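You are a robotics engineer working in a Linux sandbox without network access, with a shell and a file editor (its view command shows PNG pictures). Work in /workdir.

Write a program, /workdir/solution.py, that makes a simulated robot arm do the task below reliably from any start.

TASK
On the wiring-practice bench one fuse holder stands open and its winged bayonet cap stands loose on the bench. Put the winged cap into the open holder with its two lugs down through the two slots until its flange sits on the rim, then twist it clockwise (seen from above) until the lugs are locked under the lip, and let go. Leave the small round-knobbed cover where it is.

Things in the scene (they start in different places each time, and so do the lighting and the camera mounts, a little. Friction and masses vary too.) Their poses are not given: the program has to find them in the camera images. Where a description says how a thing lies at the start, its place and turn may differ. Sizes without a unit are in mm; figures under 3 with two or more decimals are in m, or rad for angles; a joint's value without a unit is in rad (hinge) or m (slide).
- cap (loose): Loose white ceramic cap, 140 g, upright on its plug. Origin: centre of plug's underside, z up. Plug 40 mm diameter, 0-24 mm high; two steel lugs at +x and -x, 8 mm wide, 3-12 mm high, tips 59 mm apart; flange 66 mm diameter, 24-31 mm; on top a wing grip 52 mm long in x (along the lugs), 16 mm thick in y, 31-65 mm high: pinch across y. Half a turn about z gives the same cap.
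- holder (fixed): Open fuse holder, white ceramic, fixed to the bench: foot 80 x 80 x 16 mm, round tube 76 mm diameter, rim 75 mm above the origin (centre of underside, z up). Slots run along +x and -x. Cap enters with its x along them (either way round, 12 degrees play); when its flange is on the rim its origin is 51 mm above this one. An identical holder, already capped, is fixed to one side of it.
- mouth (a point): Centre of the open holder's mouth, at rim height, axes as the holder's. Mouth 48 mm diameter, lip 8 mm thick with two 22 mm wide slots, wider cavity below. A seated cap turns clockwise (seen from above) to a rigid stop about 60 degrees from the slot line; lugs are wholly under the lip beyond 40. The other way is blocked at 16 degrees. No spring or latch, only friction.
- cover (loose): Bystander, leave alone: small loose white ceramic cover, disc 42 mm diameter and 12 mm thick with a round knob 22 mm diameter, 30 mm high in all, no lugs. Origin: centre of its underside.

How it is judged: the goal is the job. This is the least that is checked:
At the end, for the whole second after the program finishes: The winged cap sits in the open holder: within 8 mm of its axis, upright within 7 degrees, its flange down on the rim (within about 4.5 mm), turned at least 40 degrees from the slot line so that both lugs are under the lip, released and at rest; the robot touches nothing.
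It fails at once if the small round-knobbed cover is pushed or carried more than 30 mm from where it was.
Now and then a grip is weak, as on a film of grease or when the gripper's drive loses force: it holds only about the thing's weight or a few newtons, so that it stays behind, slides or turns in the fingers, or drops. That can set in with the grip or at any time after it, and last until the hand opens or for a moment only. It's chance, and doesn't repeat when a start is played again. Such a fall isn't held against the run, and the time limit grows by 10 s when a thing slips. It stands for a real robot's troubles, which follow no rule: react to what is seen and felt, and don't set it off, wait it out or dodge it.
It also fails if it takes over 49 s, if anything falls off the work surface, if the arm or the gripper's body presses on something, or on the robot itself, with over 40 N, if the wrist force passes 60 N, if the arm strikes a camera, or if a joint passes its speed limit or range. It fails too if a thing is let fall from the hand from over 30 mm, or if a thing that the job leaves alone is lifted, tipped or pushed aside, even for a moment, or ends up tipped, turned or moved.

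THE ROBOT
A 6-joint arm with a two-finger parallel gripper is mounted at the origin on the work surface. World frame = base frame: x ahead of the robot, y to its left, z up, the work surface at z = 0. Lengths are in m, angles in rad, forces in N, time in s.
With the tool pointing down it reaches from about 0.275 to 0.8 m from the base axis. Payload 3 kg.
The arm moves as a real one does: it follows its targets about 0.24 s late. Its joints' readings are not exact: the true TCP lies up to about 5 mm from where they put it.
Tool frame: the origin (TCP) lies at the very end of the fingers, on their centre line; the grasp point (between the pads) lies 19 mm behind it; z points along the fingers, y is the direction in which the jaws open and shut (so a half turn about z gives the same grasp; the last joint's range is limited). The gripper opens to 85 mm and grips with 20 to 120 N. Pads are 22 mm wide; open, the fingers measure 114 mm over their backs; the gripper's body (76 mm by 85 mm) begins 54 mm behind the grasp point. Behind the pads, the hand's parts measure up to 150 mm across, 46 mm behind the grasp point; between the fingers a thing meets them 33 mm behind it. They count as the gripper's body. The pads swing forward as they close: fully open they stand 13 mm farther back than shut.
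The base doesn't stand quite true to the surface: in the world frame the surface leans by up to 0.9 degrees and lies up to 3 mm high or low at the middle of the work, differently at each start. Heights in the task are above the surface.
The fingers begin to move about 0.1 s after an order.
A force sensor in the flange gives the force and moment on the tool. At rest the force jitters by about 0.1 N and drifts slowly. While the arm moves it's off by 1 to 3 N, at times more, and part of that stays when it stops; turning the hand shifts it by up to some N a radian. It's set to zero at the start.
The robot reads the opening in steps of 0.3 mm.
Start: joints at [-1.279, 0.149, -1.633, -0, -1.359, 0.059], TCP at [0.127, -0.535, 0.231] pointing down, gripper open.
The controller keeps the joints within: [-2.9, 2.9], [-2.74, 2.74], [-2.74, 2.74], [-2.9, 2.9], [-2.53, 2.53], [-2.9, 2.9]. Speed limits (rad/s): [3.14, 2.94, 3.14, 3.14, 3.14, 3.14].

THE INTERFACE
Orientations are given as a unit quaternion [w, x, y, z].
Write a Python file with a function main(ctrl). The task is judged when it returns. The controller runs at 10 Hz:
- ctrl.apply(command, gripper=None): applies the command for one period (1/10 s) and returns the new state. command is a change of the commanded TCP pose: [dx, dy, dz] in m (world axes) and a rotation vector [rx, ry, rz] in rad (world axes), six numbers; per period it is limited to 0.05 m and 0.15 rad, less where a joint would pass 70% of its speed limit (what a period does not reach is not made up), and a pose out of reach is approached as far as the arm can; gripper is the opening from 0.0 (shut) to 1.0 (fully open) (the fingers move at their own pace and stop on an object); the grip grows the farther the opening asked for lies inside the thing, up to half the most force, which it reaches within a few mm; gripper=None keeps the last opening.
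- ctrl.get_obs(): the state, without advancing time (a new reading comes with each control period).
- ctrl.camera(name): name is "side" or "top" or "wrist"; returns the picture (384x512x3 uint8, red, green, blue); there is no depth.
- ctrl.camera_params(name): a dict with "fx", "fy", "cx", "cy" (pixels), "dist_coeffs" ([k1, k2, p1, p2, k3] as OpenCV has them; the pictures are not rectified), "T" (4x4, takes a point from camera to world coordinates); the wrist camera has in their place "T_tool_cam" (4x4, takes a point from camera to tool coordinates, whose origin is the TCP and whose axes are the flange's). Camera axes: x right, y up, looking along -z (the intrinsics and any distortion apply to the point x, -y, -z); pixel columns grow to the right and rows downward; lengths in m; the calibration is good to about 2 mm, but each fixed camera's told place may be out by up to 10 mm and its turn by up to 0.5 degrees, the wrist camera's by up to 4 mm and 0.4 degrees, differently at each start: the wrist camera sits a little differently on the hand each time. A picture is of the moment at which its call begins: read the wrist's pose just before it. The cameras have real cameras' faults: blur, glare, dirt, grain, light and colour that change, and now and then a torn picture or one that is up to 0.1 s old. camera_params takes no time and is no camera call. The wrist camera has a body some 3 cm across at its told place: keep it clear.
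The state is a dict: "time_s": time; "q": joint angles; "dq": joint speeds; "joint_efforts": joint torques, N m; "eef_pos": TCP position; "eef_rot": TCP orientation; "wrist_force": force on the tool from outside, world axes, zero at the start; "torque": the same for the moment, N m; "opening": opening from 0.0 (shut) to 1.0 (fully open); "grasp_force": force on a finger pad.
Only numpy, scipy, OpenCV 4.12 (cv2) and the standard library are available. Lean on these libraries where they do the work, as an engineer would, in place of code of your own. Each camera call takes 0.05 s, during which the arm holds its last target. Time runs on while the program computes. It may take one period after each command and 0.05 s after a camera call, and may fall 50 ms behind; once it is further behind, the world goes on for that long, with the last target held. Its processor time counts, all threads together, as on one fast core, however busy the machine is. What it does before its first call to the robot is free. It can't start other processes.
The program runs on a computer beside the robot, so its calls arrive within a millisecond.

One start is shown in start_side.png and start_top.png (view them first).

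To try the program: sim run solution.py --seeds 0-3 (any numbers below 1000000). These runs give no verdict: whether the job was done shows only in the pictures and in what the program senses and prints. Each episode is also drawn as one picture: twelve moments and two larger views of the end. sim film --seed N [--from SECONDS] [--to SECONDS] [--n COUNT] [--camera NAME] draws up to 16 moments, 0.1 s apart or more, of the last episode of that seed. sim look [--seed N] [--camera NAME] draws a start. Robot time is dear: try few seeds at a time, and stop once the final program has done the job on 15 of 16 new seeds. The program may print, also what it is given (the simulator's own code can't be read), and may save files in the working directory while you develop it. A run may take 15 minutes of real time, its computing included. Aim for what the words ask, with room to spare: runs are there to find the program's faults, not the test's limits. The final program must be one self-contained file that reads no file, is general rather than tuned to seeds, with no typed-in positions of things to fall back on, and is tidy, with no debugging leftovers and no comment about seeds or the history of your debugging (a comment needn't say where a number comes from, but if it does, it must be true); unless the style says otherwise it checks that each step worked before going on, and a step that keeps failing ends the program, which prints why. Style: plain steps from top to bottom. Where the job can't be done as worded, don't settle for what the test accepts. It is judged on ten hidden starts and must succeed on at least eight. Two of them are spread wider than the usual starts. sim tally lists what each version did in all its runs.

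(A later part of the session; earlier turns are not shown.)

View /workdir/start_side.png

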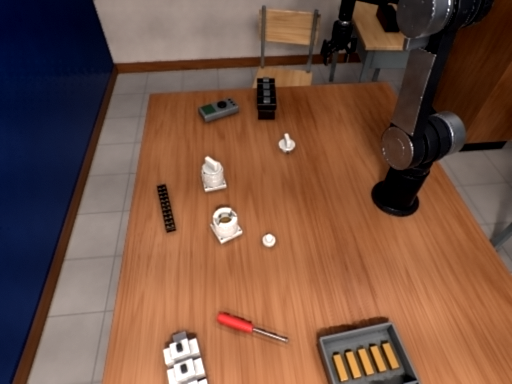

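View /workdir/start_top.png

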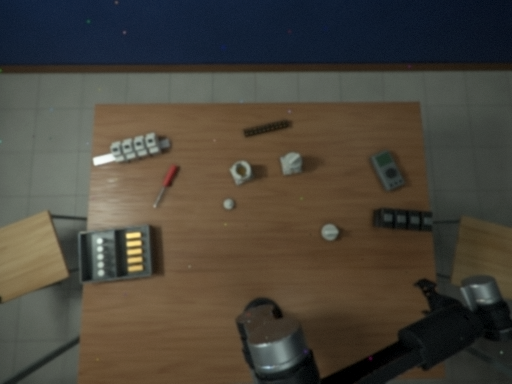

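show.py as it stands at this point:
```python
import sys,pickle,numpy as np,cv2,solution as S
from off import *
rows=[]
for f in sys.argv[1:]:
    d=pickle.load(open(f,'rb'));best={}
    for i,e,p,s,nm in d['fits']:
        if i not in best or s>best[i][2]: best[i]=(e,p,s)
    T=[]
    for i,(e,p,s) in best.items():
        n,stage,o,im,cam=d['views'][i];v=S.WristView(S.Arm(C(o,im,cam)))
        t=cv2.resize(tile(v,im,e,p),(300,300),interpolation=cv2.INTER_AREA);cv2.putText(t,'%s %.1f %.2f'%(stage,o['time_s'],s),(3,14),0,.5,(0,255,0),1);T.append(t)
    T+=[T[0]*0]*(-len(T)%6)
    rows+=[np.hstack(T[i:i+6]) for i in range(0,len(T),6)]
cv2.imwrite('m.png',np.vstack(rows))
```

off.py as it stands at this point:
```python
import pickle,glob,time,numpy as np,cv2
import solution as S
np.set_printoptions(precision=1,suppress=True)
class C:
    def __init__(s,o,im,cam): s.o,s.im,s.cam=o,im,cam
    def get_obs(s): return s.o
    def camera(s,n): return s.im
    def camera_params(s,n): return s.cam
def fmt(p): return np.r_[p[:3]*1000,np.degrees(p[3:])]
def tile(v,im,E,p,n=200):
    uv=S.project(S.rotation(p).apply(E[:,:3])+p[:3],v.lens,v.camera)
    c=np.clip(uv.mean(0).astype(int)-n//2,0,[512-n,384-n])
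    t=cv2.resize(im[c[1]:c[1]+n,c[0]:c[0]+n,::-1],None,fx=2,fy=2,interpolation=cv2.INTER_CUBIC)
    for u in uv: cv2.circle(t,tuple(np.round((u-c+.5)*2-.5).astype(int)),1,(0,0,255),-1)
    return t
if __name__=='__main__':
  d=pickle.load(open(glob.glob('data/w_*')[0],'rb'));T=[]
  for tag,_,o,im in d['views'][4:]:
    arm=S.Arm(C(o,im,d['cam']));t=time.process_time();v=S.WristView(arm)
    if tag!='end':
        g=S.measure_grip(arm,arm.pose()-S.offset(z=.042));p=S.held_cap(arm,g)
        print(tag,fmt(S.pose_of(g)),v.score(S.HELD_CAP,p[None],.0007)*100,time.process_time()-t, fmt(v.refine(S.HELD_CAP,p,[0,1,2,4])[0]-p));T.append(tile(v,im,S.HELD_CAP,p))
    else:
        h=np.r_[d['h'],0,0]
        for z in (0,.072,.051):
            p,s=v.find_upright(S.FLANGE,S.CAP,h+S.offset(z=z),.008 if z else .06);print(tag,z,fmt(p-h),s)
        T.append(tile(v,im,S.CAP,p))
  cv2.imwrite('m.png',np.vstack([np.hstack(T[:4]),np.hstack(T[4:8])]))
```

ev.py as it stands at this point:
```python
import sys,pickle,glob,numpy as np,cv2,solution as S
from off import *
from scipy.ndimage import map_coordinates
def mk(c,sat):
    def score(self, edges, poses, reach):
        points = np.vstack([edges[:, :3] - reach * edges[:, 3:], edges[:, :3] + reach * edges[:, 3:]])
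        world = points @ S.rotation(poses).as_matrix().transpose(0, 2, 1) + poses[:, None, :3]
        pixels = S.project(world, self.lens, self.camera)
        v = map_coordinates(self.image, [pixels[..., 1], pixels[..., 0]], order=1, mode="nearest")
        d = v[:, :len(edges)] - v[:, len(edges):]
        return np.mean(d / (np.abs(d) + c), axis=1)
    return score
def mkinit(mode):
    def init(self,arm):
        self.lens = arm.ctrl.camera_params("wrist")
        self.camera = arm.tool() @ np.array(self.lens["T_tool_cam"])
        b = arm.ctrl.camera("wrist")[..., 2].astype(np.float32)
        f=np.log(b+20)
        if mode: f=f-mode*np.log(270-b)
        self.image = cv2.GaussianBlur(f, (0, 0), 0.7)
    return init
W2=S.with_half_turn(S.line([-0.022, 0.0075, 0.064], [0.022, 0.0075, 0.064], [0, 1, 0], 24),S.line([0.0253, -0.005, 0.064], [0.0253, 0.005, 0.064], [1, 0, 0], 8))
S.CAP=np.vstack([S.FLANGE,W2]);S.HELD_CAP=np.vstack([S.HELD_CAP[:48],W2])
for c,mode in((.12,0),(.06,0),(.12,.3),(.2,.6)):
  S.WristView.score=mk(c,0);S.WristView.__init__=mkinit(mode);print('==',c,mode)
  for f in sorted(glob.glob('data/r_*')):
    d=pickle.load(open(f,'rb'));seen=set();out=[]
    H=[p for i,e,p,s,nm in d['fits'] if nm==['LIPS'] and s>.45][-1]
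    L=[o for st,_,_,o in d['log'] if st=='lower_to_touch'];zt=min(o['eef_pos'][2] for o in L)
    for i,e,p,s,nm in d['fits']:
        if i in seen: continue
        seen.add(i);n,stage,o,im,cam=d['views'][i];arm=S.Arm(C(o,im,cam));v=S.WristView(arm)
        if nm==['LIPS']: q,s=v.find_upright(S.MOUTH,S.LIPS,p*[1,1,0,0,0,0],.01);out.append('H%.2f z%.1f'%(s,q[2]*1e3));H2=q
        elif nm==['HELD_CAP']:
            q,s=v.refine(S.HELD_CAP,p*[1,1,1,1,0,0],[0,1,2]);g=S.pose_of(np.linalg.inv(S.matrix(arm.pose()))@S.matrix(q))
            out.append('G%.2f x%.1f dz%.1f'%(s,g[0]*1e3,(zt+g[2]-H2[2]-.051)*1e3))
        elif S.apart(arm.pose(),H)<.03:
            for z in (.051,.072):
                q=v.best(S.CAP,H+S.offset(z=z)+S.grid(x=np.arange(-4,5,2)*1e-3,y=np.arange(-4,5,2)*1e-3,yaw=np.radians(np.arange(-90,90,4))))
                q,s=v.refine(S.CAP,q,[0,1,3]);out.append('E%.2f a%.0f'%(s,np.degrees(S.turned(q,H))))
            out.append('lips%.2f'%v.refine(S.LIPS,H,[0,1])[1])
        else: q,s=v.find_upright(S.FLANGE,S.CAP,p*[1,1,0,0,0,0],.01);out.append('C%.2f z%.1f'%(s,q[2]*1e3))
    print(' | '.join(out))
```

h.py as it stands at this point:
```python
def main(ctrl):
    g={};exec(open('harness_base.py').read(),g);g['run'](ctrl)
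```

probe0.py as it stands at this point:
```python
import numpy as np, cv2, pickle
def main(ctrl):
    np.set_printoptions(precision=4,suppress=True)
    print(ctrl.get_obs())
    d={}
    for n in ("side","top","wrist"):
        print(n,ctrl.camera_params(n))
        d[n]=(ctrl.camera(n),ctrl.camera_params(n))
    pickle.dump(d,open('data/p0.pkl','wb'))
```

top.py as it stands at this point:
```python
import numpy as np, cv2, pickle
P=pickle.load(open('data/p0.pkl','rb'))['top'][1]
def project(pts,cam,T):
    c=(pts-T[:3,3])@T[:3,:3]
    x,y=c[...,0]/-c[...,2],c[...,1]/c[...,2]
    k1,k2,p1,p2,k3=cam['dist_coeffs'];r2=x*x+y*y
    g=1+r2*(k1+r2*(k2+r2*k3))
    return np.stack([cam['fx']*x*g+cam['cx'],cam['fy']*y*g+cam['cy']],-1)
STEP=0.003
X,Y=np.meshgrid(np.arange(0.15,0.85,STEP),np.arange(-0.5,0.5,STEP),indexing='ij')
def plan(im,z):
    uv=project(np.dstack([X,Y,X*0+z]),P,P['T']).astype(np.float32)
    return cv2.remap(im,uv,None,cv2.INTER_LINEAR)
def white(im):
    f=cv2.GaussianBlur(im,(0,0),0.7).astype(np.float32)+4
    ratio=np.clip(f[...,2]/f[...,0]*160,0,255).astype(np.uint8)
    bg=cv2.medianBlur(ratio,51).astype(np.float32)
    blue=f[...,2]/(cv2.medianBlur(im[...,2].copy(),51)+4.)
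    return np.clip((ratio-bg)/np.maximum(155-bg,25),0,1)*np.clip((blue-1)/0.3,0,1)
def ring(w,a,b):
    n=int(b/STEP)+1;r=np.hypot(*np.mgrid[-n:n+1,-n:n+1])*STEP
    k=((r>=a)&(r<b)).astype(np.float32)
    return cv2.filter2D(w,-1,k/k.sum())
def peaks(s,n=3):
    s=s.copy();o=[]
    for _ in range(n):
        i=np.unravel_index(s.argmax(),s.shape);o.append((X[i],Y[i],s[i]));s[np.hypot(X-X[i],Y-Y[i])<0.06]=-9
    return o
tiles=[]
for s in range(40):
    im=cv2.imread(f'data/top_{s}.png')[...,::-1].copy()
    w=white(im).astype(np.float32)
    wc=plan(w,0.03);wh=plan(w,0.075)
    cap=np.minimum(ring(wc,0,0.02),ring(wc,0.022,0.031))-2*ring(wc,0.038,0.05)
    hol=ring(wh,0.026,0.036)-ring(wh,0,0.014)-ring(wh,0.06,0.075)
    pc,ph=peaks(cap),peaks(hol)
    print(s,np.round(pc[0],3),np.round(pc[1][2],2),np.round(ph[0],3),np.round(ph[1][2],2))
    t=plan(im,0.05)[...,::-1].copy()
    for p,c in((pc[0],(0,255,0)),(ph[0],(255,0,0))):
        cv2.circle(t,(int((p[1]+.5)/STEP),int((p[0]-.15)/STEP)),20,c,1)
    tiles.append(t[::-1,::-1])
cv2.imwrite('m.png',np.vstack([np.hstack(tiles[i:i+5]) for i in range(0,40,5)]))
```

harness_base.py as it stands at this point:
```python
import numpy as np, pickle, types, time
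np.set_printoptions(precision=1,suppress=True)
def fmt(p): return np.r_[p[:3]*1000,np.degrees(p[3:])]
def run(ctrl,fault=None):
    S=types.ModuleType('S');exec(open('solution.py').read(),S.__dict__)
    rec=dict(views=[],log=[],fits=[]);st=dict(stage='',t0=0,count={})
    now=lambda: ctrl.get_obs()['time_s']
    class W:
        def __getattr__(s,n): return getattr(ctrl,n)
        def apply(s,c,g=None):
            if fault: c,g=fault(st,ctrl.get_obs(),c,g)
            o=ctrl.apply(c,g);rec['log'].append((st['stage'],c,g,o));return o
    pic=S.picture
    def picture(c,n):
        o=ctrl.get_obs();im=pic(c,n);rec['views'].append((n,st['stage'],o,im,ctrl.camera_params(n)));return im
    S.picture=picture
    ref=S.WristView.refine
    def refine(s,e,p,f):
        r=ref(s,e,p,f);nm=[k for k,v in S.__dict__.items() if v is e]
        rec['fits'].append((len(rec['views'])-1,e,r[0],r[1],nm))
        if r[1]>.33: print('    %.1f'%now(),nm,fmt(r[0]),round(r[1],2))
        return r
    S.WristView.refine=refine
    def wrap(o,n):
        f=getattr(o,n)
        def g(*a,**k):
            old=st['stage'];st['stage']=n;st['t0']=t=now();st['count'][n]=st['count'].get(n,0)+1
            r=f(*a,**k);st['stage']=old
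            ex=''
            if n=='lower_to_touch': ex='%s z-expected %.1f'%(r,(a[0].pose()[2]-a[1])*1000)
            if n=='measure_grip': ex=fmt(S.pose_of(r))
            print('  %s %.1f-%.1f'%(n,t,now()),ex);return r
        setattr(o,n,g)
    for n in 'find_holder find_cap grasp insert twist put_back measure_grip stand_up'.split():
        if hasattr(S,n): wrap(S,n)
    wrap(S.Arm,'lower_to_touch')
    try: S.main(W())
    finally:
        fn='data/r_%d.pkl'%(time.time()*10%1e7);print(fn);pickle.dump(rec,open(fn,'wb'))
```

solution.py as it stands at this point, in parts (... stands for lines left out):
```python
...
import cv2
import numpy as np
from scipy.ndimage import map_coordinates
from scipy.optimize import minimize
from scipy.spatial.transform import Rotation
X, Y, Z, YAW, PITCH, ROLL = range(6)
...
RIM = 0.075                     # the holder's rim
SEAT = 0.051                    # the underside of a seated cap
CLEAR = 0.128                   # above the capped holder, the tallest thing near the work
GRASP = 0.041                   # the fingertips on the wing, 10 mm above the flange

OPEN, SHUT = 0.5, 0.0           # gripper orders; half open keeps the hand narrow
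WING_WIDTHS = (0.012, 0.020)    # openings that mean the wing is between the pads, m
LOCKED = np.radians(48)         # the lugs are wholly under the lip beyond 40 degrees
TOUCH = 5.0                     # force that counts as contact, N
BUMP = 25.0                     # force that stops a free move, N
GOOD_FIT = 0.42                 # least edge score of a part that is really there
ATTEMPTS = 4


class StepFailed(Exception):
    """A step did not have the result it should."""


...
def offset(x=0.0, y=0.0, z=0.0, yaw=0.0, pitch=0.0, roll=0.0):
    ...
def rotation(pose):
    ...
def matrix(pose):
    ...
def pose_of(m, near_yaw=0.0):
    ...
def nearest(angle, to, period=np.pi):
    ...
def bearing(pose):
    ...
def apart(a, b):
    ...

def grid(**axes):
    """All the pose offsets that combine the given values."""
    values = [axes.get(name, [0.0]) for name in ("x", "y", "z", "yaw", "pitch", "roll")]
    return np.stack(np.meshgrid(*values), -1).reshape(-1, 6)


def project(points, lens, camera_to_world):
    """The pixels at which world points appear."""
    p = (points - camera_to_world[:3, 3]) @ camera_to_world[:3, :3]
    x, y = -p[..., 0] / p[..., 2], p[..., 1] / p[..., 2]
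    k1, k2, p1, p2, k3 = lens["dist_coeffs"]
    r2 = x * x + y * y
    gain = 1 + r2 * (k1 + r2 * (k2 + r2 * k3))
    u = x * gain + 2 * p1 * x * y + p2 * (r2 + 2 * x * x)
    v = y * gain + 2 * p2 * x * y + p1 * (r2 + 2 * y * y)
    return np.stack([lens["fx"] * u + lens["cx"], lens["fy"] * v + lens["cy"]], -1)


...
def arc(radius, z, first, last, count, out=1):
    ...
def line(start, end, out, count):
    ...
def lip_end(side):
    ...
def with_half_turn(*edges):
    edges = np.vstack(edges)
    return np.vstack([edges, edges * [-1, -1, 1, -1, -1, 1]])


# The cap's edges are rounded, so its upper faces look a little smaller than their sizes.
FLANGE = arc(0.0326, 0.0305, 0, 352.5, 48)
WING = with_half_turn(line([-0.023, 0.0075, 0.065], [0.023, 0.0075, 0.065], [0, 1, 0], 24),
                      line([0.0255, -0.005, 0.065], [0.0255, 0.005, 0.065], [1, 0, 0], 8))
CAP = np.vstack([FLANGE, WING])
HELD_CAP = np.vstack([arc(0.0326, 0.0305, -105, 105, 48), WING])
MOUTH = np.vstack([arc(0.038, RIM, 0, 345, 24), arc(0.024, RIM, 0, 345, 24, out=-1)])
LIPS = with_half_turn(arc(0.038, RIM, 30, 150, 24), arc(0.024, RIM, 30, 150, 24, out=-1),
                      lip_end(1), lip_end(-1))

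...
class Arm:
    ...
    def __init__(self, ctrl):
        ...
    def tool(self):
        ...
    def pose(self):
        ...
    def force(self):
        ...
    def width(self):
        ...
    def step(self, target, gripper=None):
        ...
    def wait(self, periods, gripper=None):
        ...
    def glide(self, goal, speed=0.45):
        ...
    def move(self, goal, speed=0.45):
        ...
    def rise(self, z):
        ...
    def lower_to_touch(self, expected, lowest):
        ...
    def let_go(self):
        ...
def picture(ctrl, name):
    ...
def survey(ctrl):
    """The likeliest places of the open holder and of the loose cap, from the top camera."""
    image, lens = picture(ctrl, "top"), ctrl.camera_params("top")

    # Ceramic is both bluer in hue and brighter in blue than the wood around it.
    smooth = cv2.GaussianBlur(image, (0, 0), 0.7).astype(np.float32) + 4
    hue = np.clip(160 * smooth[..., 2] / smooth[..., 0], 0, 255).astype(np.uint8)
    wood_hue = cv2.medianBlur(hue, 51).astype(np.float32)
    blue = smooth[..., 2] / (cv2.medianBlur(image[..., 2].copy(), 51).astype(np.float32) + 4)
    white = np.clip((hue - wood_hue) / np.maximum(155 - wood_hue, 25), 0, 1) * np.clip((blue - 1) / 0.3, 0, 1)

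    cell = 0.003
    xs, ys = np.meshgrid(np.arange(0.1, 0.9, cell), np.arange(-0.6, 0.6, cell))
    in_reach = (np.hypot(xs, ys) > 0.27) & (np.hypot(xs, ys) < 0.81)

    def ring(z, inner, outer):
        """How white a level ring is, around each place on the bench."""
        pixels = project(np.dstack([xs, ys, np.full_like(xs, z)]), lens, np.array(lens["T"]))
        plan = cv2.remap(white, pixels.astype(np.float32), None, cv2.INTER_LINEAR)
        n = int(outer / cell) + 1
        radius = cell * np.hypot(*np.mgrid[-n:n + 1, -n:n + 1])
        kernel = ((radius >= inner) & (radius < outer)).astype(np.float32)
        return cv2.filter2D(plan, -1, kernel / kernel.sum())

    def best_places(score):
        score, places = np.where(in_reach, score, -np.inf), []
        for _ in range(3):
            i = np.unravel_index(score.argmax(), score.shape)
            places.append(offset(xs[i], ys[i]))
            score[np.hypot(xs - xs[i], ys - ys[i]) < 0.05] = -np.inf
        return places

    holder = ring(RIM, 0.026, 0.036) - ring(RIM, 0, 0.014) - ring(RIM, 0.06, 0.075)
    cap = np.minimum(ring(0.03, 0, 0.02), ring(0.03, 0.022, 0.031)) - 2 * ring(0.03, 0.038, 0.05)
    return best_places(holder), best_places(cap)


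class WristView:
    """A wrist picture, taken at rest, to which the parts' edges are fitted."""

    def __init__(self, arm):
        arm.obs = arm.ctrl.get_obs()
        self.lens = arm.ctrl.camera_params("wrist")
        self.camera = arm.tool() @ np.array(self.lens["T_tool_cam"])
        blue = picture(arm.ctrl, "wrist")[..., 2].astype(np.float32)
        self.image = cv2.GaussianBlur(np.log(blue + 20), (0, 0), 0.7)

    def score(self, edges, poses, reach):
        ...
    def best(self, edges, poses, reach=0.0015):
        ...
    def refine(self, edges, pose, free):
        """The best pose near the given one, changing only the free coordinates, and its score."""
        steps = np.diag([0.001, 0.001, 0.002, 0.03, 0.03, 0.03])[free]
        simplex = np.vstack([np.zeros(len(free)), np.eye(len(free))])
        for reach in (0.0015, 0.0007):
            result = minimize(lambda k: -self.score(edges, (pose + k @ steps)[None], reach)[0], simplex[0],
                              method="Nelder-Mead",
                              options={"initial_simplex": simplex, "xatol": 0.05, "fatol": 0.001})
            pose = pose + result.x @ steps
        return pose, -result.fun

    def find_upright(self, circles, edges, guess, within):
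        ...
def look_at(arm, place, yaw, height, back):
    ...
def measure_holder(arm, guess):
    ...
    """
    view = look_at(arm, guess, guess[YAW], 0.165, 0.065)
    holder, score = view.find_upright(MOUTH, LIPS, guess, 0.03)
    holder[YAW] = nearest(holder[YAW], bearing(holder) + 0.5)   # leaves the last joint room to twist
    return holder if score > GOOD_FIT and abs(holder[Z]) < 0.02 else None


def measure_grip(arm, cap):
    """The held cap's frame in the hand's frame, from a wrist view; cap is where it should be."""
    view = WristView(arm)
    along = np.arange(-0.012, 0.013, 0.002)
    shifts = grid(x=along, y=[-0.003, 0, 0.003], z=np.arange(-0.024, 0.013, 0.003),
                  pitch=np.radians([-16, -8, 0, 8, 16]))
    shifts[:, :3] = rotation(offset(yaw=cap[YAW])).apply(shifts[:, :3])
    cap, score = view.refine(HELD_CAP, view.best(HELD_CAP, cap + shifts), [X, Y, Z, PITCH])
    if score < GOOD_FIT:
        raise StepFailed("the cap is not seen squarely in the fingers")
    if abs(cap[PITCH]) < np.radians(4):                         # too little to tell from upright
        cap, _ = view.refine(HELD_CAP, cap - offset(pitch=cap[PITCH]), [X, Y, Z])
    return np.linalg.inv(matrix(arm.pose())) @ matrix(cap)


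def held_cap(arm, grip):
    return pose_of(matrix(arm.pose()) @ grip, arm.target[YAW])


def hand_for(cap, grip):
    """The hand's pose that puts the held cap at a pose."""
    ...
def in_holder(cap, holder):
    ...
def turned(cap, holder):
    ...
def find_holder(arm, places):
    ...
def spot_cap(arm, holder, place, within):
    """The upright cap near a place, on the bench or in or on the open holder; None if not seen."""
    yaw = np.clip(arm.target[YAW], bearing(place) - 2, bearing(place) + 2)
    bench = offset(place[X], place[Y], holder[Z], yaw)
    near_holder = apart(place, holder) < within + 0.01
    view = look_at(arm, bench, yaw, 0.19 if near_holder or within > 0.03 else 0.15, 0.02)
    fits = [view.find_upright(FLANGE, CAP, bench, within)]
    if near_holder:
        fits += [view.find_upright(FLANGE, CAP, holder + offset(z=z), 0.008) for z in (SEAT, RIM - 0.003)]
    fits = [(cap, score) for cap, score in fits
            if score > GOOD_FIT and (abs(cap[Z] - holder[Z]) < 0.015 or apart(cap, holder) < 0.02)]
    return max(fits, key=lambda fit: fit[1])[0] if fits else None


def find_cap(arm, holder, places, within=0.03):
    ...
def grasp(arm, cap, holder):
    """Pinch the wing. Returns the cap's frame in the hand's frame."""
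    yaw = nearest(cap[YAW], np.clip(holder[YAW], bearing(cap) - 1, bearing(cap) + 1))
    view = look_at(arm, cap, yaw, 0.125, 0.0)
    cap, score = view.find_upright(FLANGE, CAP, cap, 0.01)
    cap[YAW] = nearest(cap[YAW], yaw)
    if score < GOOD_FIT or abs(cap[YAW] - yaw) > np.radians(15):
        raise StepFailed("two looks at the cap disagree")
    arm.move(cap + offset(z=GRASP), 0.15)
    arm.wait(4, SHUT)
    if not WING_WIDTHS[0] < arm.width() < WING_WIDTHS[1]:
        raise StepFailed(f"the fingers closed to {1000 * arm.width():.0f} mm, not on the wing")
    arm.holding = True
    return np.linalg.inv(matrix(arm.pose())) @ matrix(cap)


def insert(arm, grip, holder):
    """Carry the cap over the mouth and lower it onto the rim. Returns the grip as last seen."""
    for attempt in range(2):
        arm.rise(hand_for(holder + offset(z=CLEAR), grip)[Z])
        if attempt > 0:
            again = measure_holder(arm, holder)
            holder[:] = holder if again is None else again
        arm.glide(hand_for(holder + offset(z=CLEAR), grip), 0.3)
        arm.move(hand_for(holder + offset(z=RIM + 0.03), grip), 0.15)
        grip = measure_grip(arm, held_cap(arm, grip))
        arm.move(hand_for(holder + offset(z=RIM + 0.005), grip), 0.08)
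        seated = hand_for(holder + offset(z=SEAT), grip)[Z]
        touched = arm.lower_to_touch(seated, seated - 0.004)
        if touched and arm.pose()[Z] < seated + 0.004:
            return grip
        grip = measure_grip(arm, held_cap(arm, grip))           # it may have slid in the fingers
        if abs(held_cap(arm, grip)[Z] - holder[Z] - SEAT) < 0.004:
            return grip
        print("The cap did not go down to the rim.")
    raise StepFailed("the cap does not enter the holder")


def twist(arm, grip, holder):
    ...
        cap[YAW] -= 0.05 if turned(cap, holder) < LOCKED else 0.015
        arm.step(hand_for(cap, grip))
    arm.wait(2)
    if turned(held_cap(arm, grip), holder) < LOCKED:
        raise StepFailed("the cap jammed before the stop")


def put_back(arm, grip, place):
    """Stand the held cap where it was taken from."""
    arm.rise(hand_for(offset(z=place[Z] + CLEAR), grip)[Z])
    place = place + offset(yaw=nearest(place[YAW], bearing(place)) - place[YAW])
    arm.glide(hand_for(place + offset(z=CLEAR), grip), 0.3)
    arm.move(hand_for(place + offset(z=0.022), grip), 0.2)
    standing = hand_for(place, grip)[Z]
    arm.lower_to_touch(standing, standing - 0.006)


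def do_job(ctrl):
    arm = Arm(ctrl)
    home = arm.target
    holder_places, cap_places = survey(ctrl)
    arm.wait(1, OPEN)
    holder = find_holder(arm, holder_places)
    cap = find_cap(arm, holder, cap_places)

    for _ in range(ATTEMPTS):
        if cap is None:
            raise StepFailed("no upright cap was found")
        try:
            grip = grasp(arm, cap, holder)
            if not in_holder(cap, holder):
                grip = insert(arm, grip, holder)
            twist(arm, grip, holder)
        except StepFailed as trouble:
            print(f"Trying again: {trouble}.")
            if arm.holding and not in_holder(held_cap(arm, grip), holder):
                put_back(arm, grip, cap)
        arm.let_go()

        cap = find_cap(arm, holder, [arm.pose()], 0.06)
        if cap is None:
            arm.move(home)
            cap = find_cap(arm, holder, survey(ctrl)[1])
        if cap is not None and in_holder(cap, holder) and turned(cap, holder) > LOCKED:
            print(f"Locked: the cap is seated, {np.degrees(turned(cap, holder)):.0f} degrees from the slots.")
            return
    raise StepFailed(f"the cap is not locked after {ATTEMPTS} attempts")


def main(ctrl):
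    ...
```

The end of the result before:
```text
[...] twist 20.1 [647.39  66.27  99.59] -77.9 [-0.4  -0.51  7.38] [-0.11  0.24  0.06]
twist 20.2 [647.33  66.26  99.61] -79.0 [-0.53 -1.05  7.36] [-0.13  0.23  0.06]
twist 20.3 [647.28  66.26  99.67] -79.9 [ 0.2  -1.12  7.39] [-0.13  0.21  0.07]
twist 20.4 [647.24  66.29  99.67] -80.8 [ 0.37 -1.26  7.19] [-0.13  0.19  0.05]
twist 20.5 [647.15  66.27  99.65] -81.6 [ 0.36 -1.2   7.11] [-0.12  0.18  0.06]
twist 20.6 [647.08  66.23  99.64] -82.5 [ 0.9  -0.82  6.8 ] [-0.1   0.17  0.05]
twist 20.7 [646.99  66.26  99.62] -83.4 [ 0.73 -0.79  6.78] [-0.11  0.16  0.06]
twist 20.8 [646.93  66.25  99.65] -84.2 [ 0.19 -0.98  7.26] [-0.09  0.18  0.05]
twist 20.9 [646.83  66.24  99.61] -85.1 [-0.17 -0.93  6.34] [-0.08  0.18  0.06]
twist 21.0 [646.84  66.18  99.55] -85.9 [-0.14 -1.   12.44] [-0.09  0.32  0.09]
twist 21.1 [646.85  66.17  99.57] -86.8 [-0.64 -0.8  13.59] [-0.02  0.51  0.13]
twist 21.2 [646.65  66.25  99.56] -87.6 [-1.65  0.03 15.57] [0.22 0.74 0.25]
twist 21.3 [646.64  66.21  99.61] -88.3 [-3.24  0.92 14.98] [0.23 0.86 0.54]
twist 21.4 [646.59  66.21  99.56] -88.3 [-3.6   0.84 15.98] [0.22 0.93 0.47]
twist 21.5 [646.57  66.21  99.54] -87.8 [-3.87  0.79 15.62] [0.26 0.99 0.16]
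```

```bash
cd /workdir; python3 - <<'E'
s=open('solution.py').read()
def rep(a,b):
    global s
    assert s.count(a)==1,a
    s=s.replace(a,b)
rep("GOOD_FIT = 0.42                 # least edge score of a part that is really there\n",
"GOOD_FIT = 0.45                 # least edge score of a part that is really there\nFAINT_FIT = 0.33                # the same for the white cap against the white holder\n")
rep("""line([-0.023, 0.0075, 0.065], [0.023, 0.0075, 0.065], [0, 1, 0], 24),
                      line([0.0255, -0.005, 0.065], [0.0255, 0.005, 0.065], [1, 0, 0], 8))""",
"""line([-0.022, 0.0075, 0.064], [0.022, 0.0075, 0.064], [0, 1, 0], 24),
                      line([0.0253, -0.005, 0.064], [0.0253, 0.005, 0.064], [1, 0, 0], 8))""")
rep("""        self.image = cv2.GaussianBlur(np.log(blue + 20), (0, 0), 0.7)
""","""        # Ratios of brightness, with the near-white end stretched against over-exposure.
        self.image = cv2.GaussianBlur(np.log(blue + 20) - 0.3 * np.log(270 - blue), (0, 0), 0.7)
""")
rep("""        steps = np.diag([0.001, 0.001, 0.002, 0.03, 0.03, 0.03])[free]
""","""        steps = along_heading(np.diag([0.001, 0.001, 0.002, 0.03, 0.03, 0.03])[free], pose)
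""")
rep('''def project(''','''def along_heading(offsets, pose):
    """The offsets with their x and y taken along and across a pose's heading."""
    return np.c_[rotation(offset(yaw=pose[YAW])).apply(offsets[:, :3]), offsets[:, 3:]]


def project(''')
a=s.index("def measure_grip");b=s.index("def held_cap")
s=s[:a]+'''def measure_grip(arm, grip):
    """The grip (the cap's frame in the hand's frame) as the wrist camera now sees it."""
    view, before = WristView(arm), held_cap(arm, grip)
    slides = grid(x=np.arange(-0.012, 0.013, 0.002), y=[-0.003, 0, 0.003],
                  z=np.arange(-0.024, 0.013, 0.003), pitch=np.radians([-16, -8, 0, 8, 16]))
    cap = view.best(HELD_CAP, before + along_heading(slides, before))
    cap, score = view.refine(HELD_CAP, cap, [X, Y, Z, PITCH])
    if score < GOOD_FIT:
        raise StepFailed("the cap is not seen squarely in the fingers")

    # One view hardly tells a small tilt or shift from a change of height, so prefer the plain slide.
    slid = view.best(HELD_CAP, before + along_heading(
        grid(y=np.arange(-0.005, 0.006, 0.001), z=np.arange(-0.024, 0.013, 0.001)), before))
    slid, slid_score = view.refine(HELD_CAP, slid, [Y, Z])
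    if abs(cap[PITCH] - before[PITCH]) < np.radians(4) and apart(slid, cap) < 0.003 and slid_score > GOOD_FIT:
        cap = slid
    return np.linalg.inv(matrix(arm.pose())) @ matrix(cap)


'''+s[b:]
s=s.replace("measure_grip(arm, held_cap(arm, grip))","measure_grip(arm, grip)")
rep("""    fits = [view.find_upright(FLANGE, CAP, bench, within)]
    if near_holder:
        fits += [view.find_upright(FLANGE, CAP, holder + offset(z=z), 0.008) for z in (SEAT, RIM - 0.003)]
    fits = [(cap, score) for cap, score in fits
            if score > GOOD_FIT and (abs(cap[Z] - holder[Z]) < 0.015 or apart(cap, holder) < 0.02)]
    return max(fits, key=lambda fit: fit[1])[0] if fits else None
""","""    cap, score = view.find_upright(FLANGE, CAP, bench, within)
    if score > GOOD_FIT and abs(cap[Z] - holder[Z]) < 0.015:
        return cap
    if near_holder:
        span = np.arange(-0.006, 0.007, 0.002)
        poses = holder + grid(x=span, y=span, z=[SEAT, RIM - 0.003], yaw=np.radians(np.arange(-90, 90, 4)))
        cap, score = view.refine(CAP, view.best(CAP, poses), [X, Y, YAW])
        if score > FAINT_FIT:
            return cap
    return None
""")
rep("""    cap, score = view.find_upright(FLANGE, CAP, cap, 0.01)
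""","""    cap, score = view.find_upright(FLANGE, CAP, cap, 0.008)
""")
rep("if score < GOOD_FIT or abs(cap[YAW] - yaw)","if score < FAINT_FIT or abs(cap[YAW] - yaw)")
open('solution.py','w').write(s)
E
cat > hd.py <<'E'
import numpy as np,json
def main(ctrl):
    g={};exec(open('harness_base.py').read(),g)
    plan=json.load(open('plan.json'))   # [stage, nth, delay, periods, opening]
    left={}
    def fault(st,o,c,gr):
        for i,(stage,nth,delay,n,op) in enumerate(plan):
            if i not in left and st['stage']==stage and st['count'][stage]==nth and o['time_s']-st['t0']>=delay:
                left[i]=n;print('  INJECT',o['time_s'],o['eef_pos']*1e3)
            if left.get(i,-1)>0: left[i]-=1;return c,op
            if left.get(i,-1)==0: left[i]=-1;return c,(0.0 if gr is None else gr)
        return c,gr
    g['run'](ctrl,fault)
E
echo '[["insert",1,1.5,3,0.215],["insert",2,1.3,3,0.215]]' > plan.json
for s in 1 10 15; do sim run hd.py --seeds $s; done; python3 show.py $(ls -tr data/r_*|tail -3)
```

View /workdir/m.png

```text
seed 1: ran (35.2 s, 0.8 s of it while the program computed)
  peaks (forces smoothed over 0.04 s; joint_speed as a share of its limit): {'wrist_N': 14.41, 'joint_speed': 0.41}
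  printed:
        3.2 ['LIPS'] [ 686.2 -122.5    0.5   25.9    0.     0. ] 0.74
        4.7 ['LIPS'] [ 684.8 -123.    -0.4   25.3    0.     0. ] 0.76
      find_holder 0.3-4.7 
        6.2 ['CAP'] [ 471.3 -263.7    0.5   21.4    0.     0. ] 0.67
      find_cap 4.7-6.2 
        7.1 ['CAP'] [ 472.5 -264.2    3.    18.     0.     0. ] 0.64
      grasp 6.2-8.8 
    Trying again: the cap slipped out of the fingers.
        10.8 ['CAP'] [ 466.1 -258.4   -2.8   18.2    0.     0. ] 0.6
      find_cap 9.8-10.8 
        12.0 ['CAP'] [ 467.  -259.7    1.1   14.8    0.     0. ] 0.65
      grasp 10.8-13.7 
      INJECT 15.0 [ 495.8 -244.6  173.1]
    Trying again: the cap slipped out of the fingers.
        17.3 ['CAP'] [ 689.1 -123.2   71.6  -22.6    0.     0. ] 0.34
      find_cap 15.9-17.3 
        19.0 ['CAP'] [ 696.6 -128.4   78.2  -17.1    0.     0. ] 0.34
    Trying again: the fingers closed to 1 mm, not on the wing.
      find_cap 21.0-22.5 
      find_cap 25.5-33.8 
    Stopped: no upright cap was found.
    data/r_2154811.pkl
seed 1 drawn, picture: /workdir/pics/film_11_1.png
1 run
seed 10: ran (30.63 s, 0.43 s of it while the program computed)
  peaks (forces smoothed over 0.04 s; joint_speed as a share of its limit): {'wrist_N': 16.78, 'joint_speed': 0.44}
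  printed:
        3.5 ['LIPS'] [597.7  81.2   1.  -21.1   0.    0. ] 0.77
        4.8 ['LIPS'] [599.4  82.1   1.3 -20.8   0.    0. ] 0.81
      find_holder 0.3-4.8 
        6.8 ['CAP'] [ 410.1 -202.    -2.2   43.6    0.     0. ] 0.69
      find_cap 4.9-6.8 
        8.8 ['CAP'] [ 408.5 -204.4   -0.5   42.9    0.     0. ] 0.73
      grasp 6.8-10.5 
    Trying again: the cap slipped out of the fingers.
        12.5 ['CAP'] [ 401.5 -200.5   -3.1   42.7    0.     0. ] 0.7
      find_cap 11.5-12.5 
        13.7 ['CAP'] [ 402.3 -200.9   -2.    43.5    0.     0. ] 0.7
      grasp 12.5-15.3 
      INJECT 16.75 [ 426.  -168.2  174. ]
    Trying again: the cap slipped out of the fingers.
        18.7 ['CAP'] [574.6   2.3  16.7 -90.3   0.    0. ] 0.38
      find_cap 17.6-18.7 
      find_cap 21.6-29.3 
    Stopped: no upright cap was found.
    data/r_2155260.pkl
seed 10 drawn, picture: /workdir/pics/film_12_10.png
1 run
seed 15: ran (28.9 s, 0.35 s of it while the program computed)
  peaks (forces smoothed over 0.04 s; joint_speed as a share of its limit): {'wrist_N': 16.86, 'joint_speed': 0.43}
  printed:
        5.2 ['LIPS'] [583.6 136.6   2.2 -27.    0.    0. ] 0.8
        6.8 ['LIPS'] [585.7 136.3   2.4 -26.6   0.    0. ] 0.79
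      find_holder 0.3-6.8 
        8.8 ['CAP'] [ 422.3 -158.2   -1.6   33.     0.     0. ] 0.77
      find_cap 6.8-8.8 
        10.6 ['CAP'] [ 419.7 -157.2    0.2   33.1    0.     0. ] 0.78
      grasp 8.8-12.3 
      INJECT 13.8 [ 452.1 -103.2  175.1]
    Trying again: the cap slipped out of the fingers.
      find_cap 14.7-15.8 
        22.1 ['CAP'] [484.4  98.   -5.6 -50.2   0.    0. ] 0.33
      find_cap 19.0-27.6 
    Stopped: no upright cap was found.
    data/r_2155635.pkl
seed 15 drawn, picture: /workdir/pics/film_13_15.png
1 run
```

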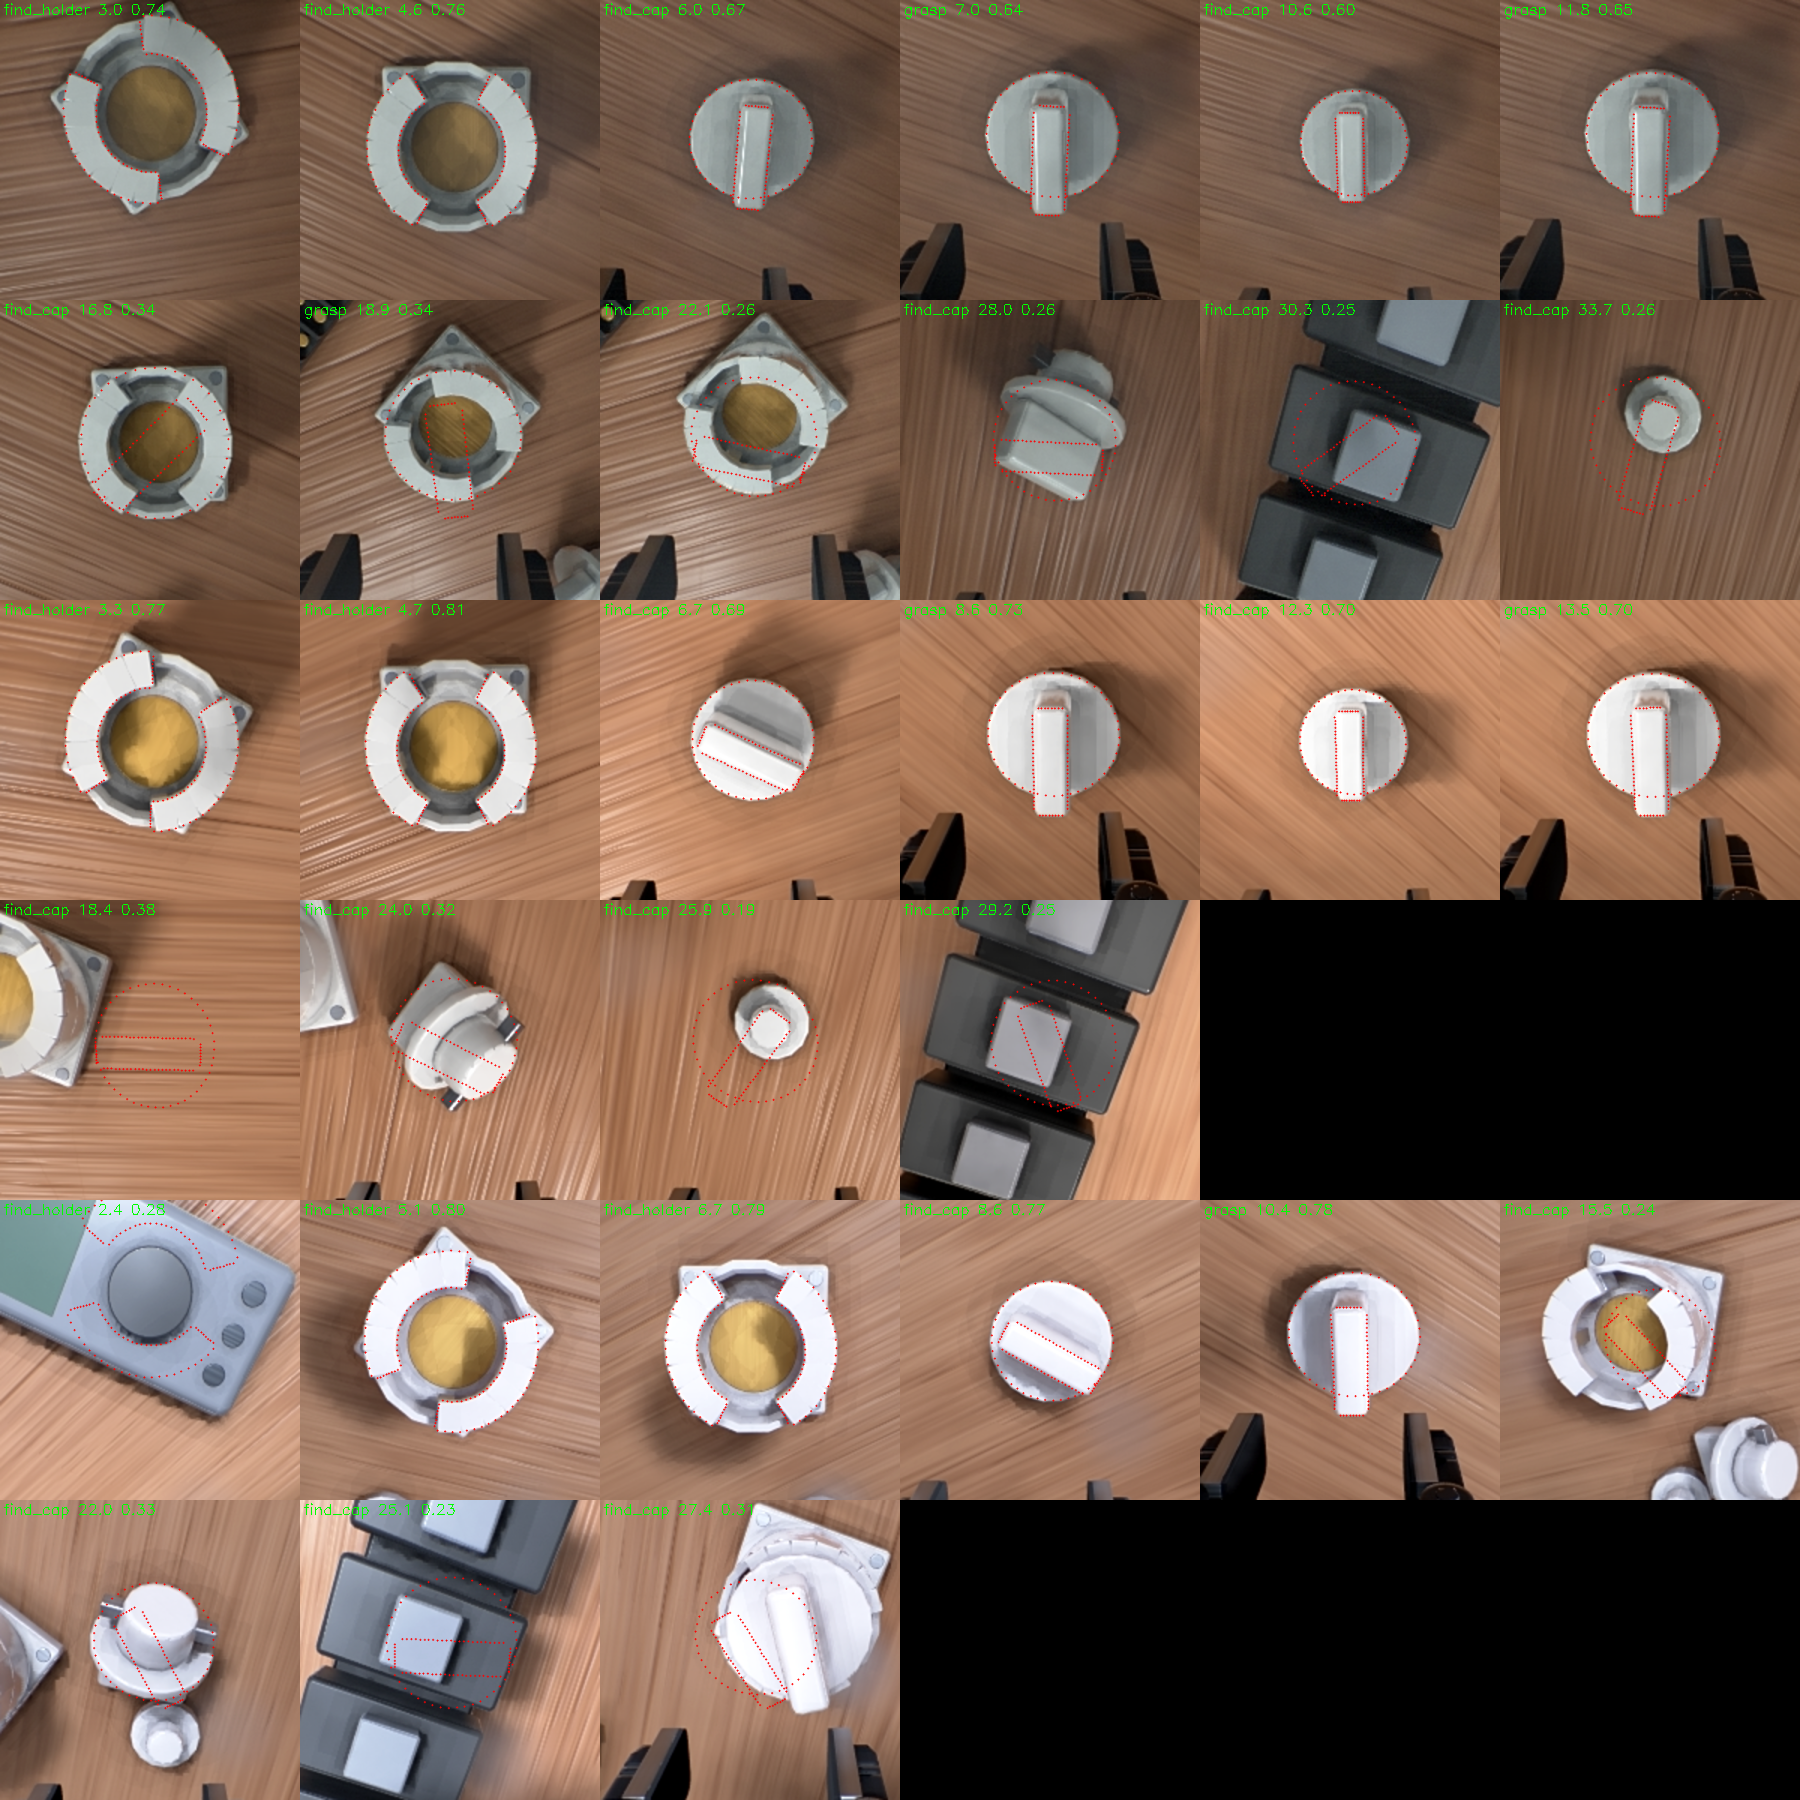

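```bash
cd /workdir; python3 - <<'E'
import pickle,glob,numpy as np
np.set_printoptions(precision=1,suppress=True)
for f in sorted(glob.glob('/workdir/data/r_*'))[-3:-1]:
  d=pickle.load(open(f,'rb'));L=d['log']
  i=[k for k,l in enumerate(L) if l[0]=='insert'][0]
  for s,c,g,o in L[i-5:i+10]: print(s[:5],g,round(o['time_s'],1),o['eef_pos']*1e3,o['wrist_force'],round(o['opening']*85,1),round(o['grasp_force'],1))
  print()
E
sim film --seed 10 --from 16.7 --to 18.2 --n 16 --camera side
```

```text
grasp None 8.4 [ 472.8 -264.4   45.4] [0.5 5.9 0.6] 42.4 0.0
grasp 0.0 8.5 [ 472.8 -264.4   45.1] [0.2 6.  0.6] 42.4 0.0
grasp 0.0 8.6 [ 472.8 -264.3   44.8] [0.3 6.  0.3] 29.2 0.0
grasp 0.0 8.7 [ 472.9 -264.4   44.9] [-3.4  7.9 14.6] 14.7 52.9
grasp 0.0 8.8 [ 473.  -264.4   44.9] [ 0.8  7.9 14.7] 14.7 62.9
inser None 8.9 [ 472.9 -264.5   44.8] [1.1 6.2 6.8] 14.7 62.2
inser None 9.0 [ 472.9 -264.4   44.7] [1.  5.9 0.3] 15.7 12.8
inser None 9.1 [ 470.6 -263.3   46.4] [ 0.7  5.3 -1.7] 15.7 9.9
inser None 9.2 [ 467.5 -261.8   57.1] [ 0.5  6.5 -1.6] 15.7 6.9
inser None 9.3 [ 469.4 -262.6   76.7] [ 1.   6.2 -0.5] 8.9 0.0
inser None 9.4 [ 470.6 -263.2   98.1] [ 0.6  6.3 -0.7] 0.0 0.0
inser 0.5 9.5 [ 470.9 -263.4  119. ] [0.3 6.5 0.3] 0.0 0.0
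inser 0.5 9.6 [ 471.6 -263.7  134.7] [0.3 6.3 1. ] 13.2 0.0
inser 0.5 9.7 [ 472.  -263.9  142.9] [0.7 6.3 0.5] 28.2 0.0
inser 0.5 9.8 [ 472.  -263.9  146.3] [0.4 5.9 0.3] 41.9 0.0

grasp None 10.1 [ 408.6 -205.    42. ] [ 1.  -1.7  0.5] 42.4 0.0
grasp 0.0 10.2 [ 408.6 -205.    41.7] [ 1.6 -1.9  0.4] 42.4 0.0
grasp 0.0 10.3 [ 408.6 -205.    41.4] [ 1.5 -1.7  0.2] 29.2 0.0
grasp 0.0 10.4 [ 408.6 -204.9   41.4] [-4.   0.5 20.9] 15.0 59.1
grasp 0.0 10.5 [ 408.8 -205.    41.5] [ 1.4 -3.4 17. ] 15.0 61.4
inser None 10.6 [ 408.7 -204.9   41.3] [ 1.9 -2.   5.8] 15.0 60.5
inser None 10.7 [ 408.7 -204.9   41.3] [ 1.4 -1.8 -0.8] 15.7 11.0
inser None 10.8 [ 405.9 -203.7   43.8] [ 2.2 -2.4 -0.1] 15.7 4.8
inser None 10.9 [ 403.1 -202.5   55.5] [ 0.7 -1.5 -1.4] 15.7 3.3
inser None 11.0 [ 404.6 -203.2   74.6] [ 2.2 -1.3 -1.4] 11.2 0.0
inser None 11.1 [ 405.6 -203.6   96.2] [ 1.7 -1.6  0.5] 0.0 0.0
inser 0.5 11.2 [ 406.1 -203.7  117.9] [ 2.4 -2.  -0.2] 0.0 0.0
inser 0.5 11.3 [ 406.8 -204.1  134.2] [ 1.8 -2.7  0.5] 13.2 0.0
inser 0.5 11.4 [ 407.2 -204.2  142.7] [ 1.7 -1.7  0. ] 28.2 0.0
inser 0.5 11.5 [ 407.5 -204.   146.6] [ 2.3 -2.2  0.2] 41.9 0.0

picture: /workdir/pics/part_0_10.png
```

View /workdir/pics/part_0_10.png

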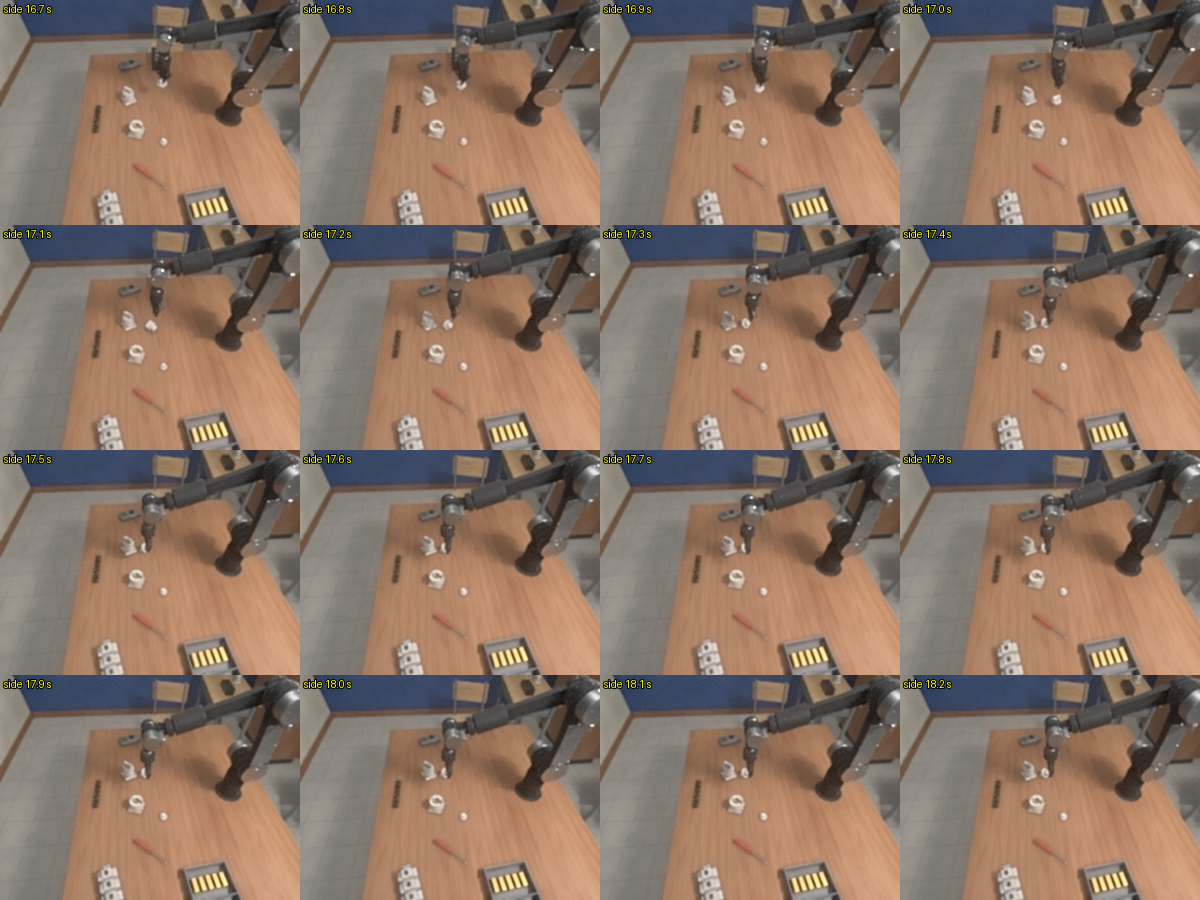

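```bash
cd /workdir; python3 - <<'E'
s=open('solution.py').read()
def rep(a,b):
    global s
    assert s.count(a)==1,a
    s=s.replace(a,b)
rep("TOUCH = 5.0 ","FIRM = 30.0                     # least pad force of a sound grip, N\nTOUCH = 5.0 ")
a=s.index("    def ring(z");b=s.index("class WristView")
s=s[:a]+'''    def ring(values, z, inner, outer):
        """The mean of a picture's values over a level ring, around each place on the bench."""
        pixels = project(np.dstack([xs, ys, np.full_like(xs, z)]), lens, np.array(lens["T"]))
        plan = cv2.remap(values, pixels.astype(np.float32), None, cv2.INTER_LINEAR)
        n = int(outer / cell) + 1
        radius = cell * np.hypot(*np.mgrid[-n:n + 1, -n:n + 1])
        kernel = ((radius >= inner) & (radius < outer)).astype(np.float32)
        return cv2.filter2D(plan, -1, kernel / kernel.sum())

    def best_places(score):
        score, places = np.where(in_reach, score, -np.inf), []
        least = 0.5 * score.max()
        while len(places) < 3 and score.max() >= least or not places:
            i = np.unravel_index(score.argmax(), score.shape)
            places.append(offset(xs[i], ys[i]))
            score[np.hypot(xs - xs[i], ys - ys[i]) < 0.05] = -np.inf
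        return places

    # The holder is a white ring round a brass contact, the cap a white disc of its own size.
    holder = ring(white, RIM, 0.026, 0.036) - ring(grey, RIM, 0, 0.014) - ring(white, RIM, 0.06, 0.075)
    cap = (np.minimum(ring(white, 0.03, 0, 0.02), ring(white, 0.03, 0.022, 0.031))
           - 2 * ring(white, 0.03, 0.038, 0.05))
    return best_places(holder), best_places(cap)


'''+s[b:]
rep("""    white = np.clip((hue - wood_hue) / np.maximum(155 - wood_hue, 25), 0, 1) * np.clip((blue - 1) / 0.3, 0, 1)
""","""    grey = np.clip((hue - wood_hue) / np.maximum(155 - wood_hue, 25), 0, 1)
    white = grey * np.clip((blue - 1) / 0.3, 0, 1)
""")
rep("    if near_holder:\n","    if near_holder and view.refine(LIPS, holder, [X, Y])[1] < GOOD_FIT:       # something covers the lips\n")
rep('''def insert(arm''','''def lift_off(arm, grip):
    """Raise the cap a little and check that it came along. Returns the grip as now seen."""
    arm.move(arm.target + offset(z=0.012), 0.06)
    if arm.obs["grasp_force"] < FIRM:
        raise StepFailed("the grip is weak")
    seen = measure_grip(arm, grip)
    if grip[Z, 3] - seen[Z, 3] > 0.007:
        raise StepFailed("the cap slid in the fingers")
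    return seen


def insert(arm''')
rep("""                grip = insert(arm""","""                grip = lift_off(arm, grip)
                grip = insert(arm""")
a=s.index("def put_back");b=s.index("def do_job")
s=s[:a]+'''def put_back(arm, grip, place):
    """Stand the held cap where it was taken from."""
    if apart(held_cap(arm, grip), place) > 0.01:
        arm.rise(hand_for(offset(z=place[Z] + CLEAR), grip)[Z])
        place = place + offset(yaw=nearest(place[YAW], bearing(place)) - place[YAW])
        arm.glide(hand_for(place + offset(z=CLEAR), grip), 0.3)
        arm.move(hand_for(place + offset(z=0.022), grip), 0.2)
    standing = hand_for(place, grip)[Z]
    arm.lower_to_touch(standing, standing - 0.002)


'''+s[b:]
rep("touched = arm.lower_to_touch(seated, seated - 0.004)","touched = arm.lower_to_touch(seated, seated - 0.005)")
open('solution.py','w').write(s)
E
sed -i "s/find_cap grasp insert/find_cap grasp lift_off insert/" harness_base.py
cat > ts.py <<'E'
import pickle,glob,numpy as np,cv2,solution as S
from off import C
P=pickle.load(open('data/p0.pkl','rb'))['top'][1]
ims=[(s,cv2.imread(f'data/top_{s}.png')[...,::-1].copy(),P) for s in range(40)]
for f in sorted(glob.glob('data/r_*')):
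    v=pickle.load(open(f,'rb'))['views'][0];ims.append((f,v[3],v[4]))
for s,im,p in ims:
    h,c=S.survey(C(None,im,p));print(s,np.round([x[:2] for x in h],2).tolist(),np.round([x[:2] for x in c],2).tolist())
E
python3 ts.py
```

```text
0 [[0.65, 0.07], [0.36, 0.5]] [[0.46, 0.1]]
1 [[0.68, -0.12]] [[0.48, -0.26]]
2 [[0.63, 0.14]] [[0.55, -0.12]]
3 [[0.57, -0.12]] [[0.57, 0.04]]
4 [[0.6, 0.21]] [[0.5, -0.01]]
5 [[0.6, -0.22]] [[0.54, 0.05]]
6 [[0.62, 0.13]] [[0.43, -0.13], [0.38, -0.6]]
7 [[0.54, -0.08]] [[0.46, 0.05]]
8 [[0.69, 0.14]] [[0.52, 0.22], [0.39, -0.6]]
9 [[0.55, 0.01]] [[0.45, -0.08]]
10 [[0.62, 0.08]] [[0.43, -0.19]]
11 [[0.69, 0.1]] [[0.44, -0.26]]
12 [[0.53, -0.1]] [[0.52, 0.17]]
13 [[0.62, -0.21]] [[0.5, 0.17]]
14 [[0.72, -0.04]] [[0.6, 0.23], [0.4, -0.6]]
15 [[0.6, 0.11]] [[0.44, -0.18]]
16 [[0.54, -0.09]] [[0.52, 0.14], [0.41, -0.55]]
17 [[0.6, 0.11]] [[0.41, 0.22]]
18 [[0.6, -0.18]] [[0.47, -0.03]]
19 [[0.69, -0.03]] [[0.46, -0.08], [0.4, -0.52]]
20 [[0.57, -0.16]] [[0.5, 0.22]]
21 [[0.61, 0.09]] [[0.51, 0.13], [0.41, -0.6]]
22 [[0.72, -0.06]] [[0.43, -0.3], [0.42, -0.56]]
23 [[0.58, 0.14]] [[0.56, -0.07], [0.4, -0.6]]
24 [[0.58, -0.1]] [[0.5, 0.1]]
25 [[0.51, -0.01]] [[0.52, 0.21], [0.64, -0.19]]
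26 [[0.67, 0.13]] [[0.45, -0.21]]
27 [[0.66, -0.18]] [[0.48, 0.21], [0.42, -0.57]]
28 [[0.6, 0.07]] [[0.56, 0.21], [0.39, -0.57]]
29 [[0.5, 0.13]] [[0.45, -0.15]]
30 [[0.63, 0.17]] [[0.37, 0.19]]
31 [[0.67, -0.14]] [[0.51, -0.1]]
32 [[0.72, -0.02], [0.37, 0.49]] [[0.45, 0.15]]
33 [[0.6, -0.17]] [[0.57, 0.18]]
34 [[0.61, 0.08]] [[0.53, 0.15], [0.41, -0.6]]
35 [[0.57, -0.3]] [[0.52, 0.08]]
36 [[0.65, 0.02]] [[0.45, 0.22]]
37 [[0.5, -0.22]] [[0.4, 0.23]]
38 [[0.66, 0.17]] [[0.55, 0.03], [0.41, -0.57]]
39 [[0.57, -0.01]] [[0.48, -0.21], [0.43, -0.6]]
data/r_2152223.pkl [[0.65, 0.07], [0.36, 0.5]] [[0.46, 0.1]]
data/r_2152493.pkl [[0.56, 0.02]] [[0.45, -0.07]]
data/r_2152810.pkl [[0.63, 0.09]] [[0.53, 0.13]]
data/r_2153094.pkl [[0.69, -0.0], [0.35, 0.52]] [[0.42, 0.17], [0.42, -0.6]]
data/r_2154811.pkl [[0.67, -0.1]] [[0.47, -0.25], [0.39, -0.6]]
data/r_2155260.pkl [[0.59, 0.08]] [[0.41, -0.2]]
data/r_2155635.pkl [[0.58, 0.14]] [[0.42, -0.15]]
```

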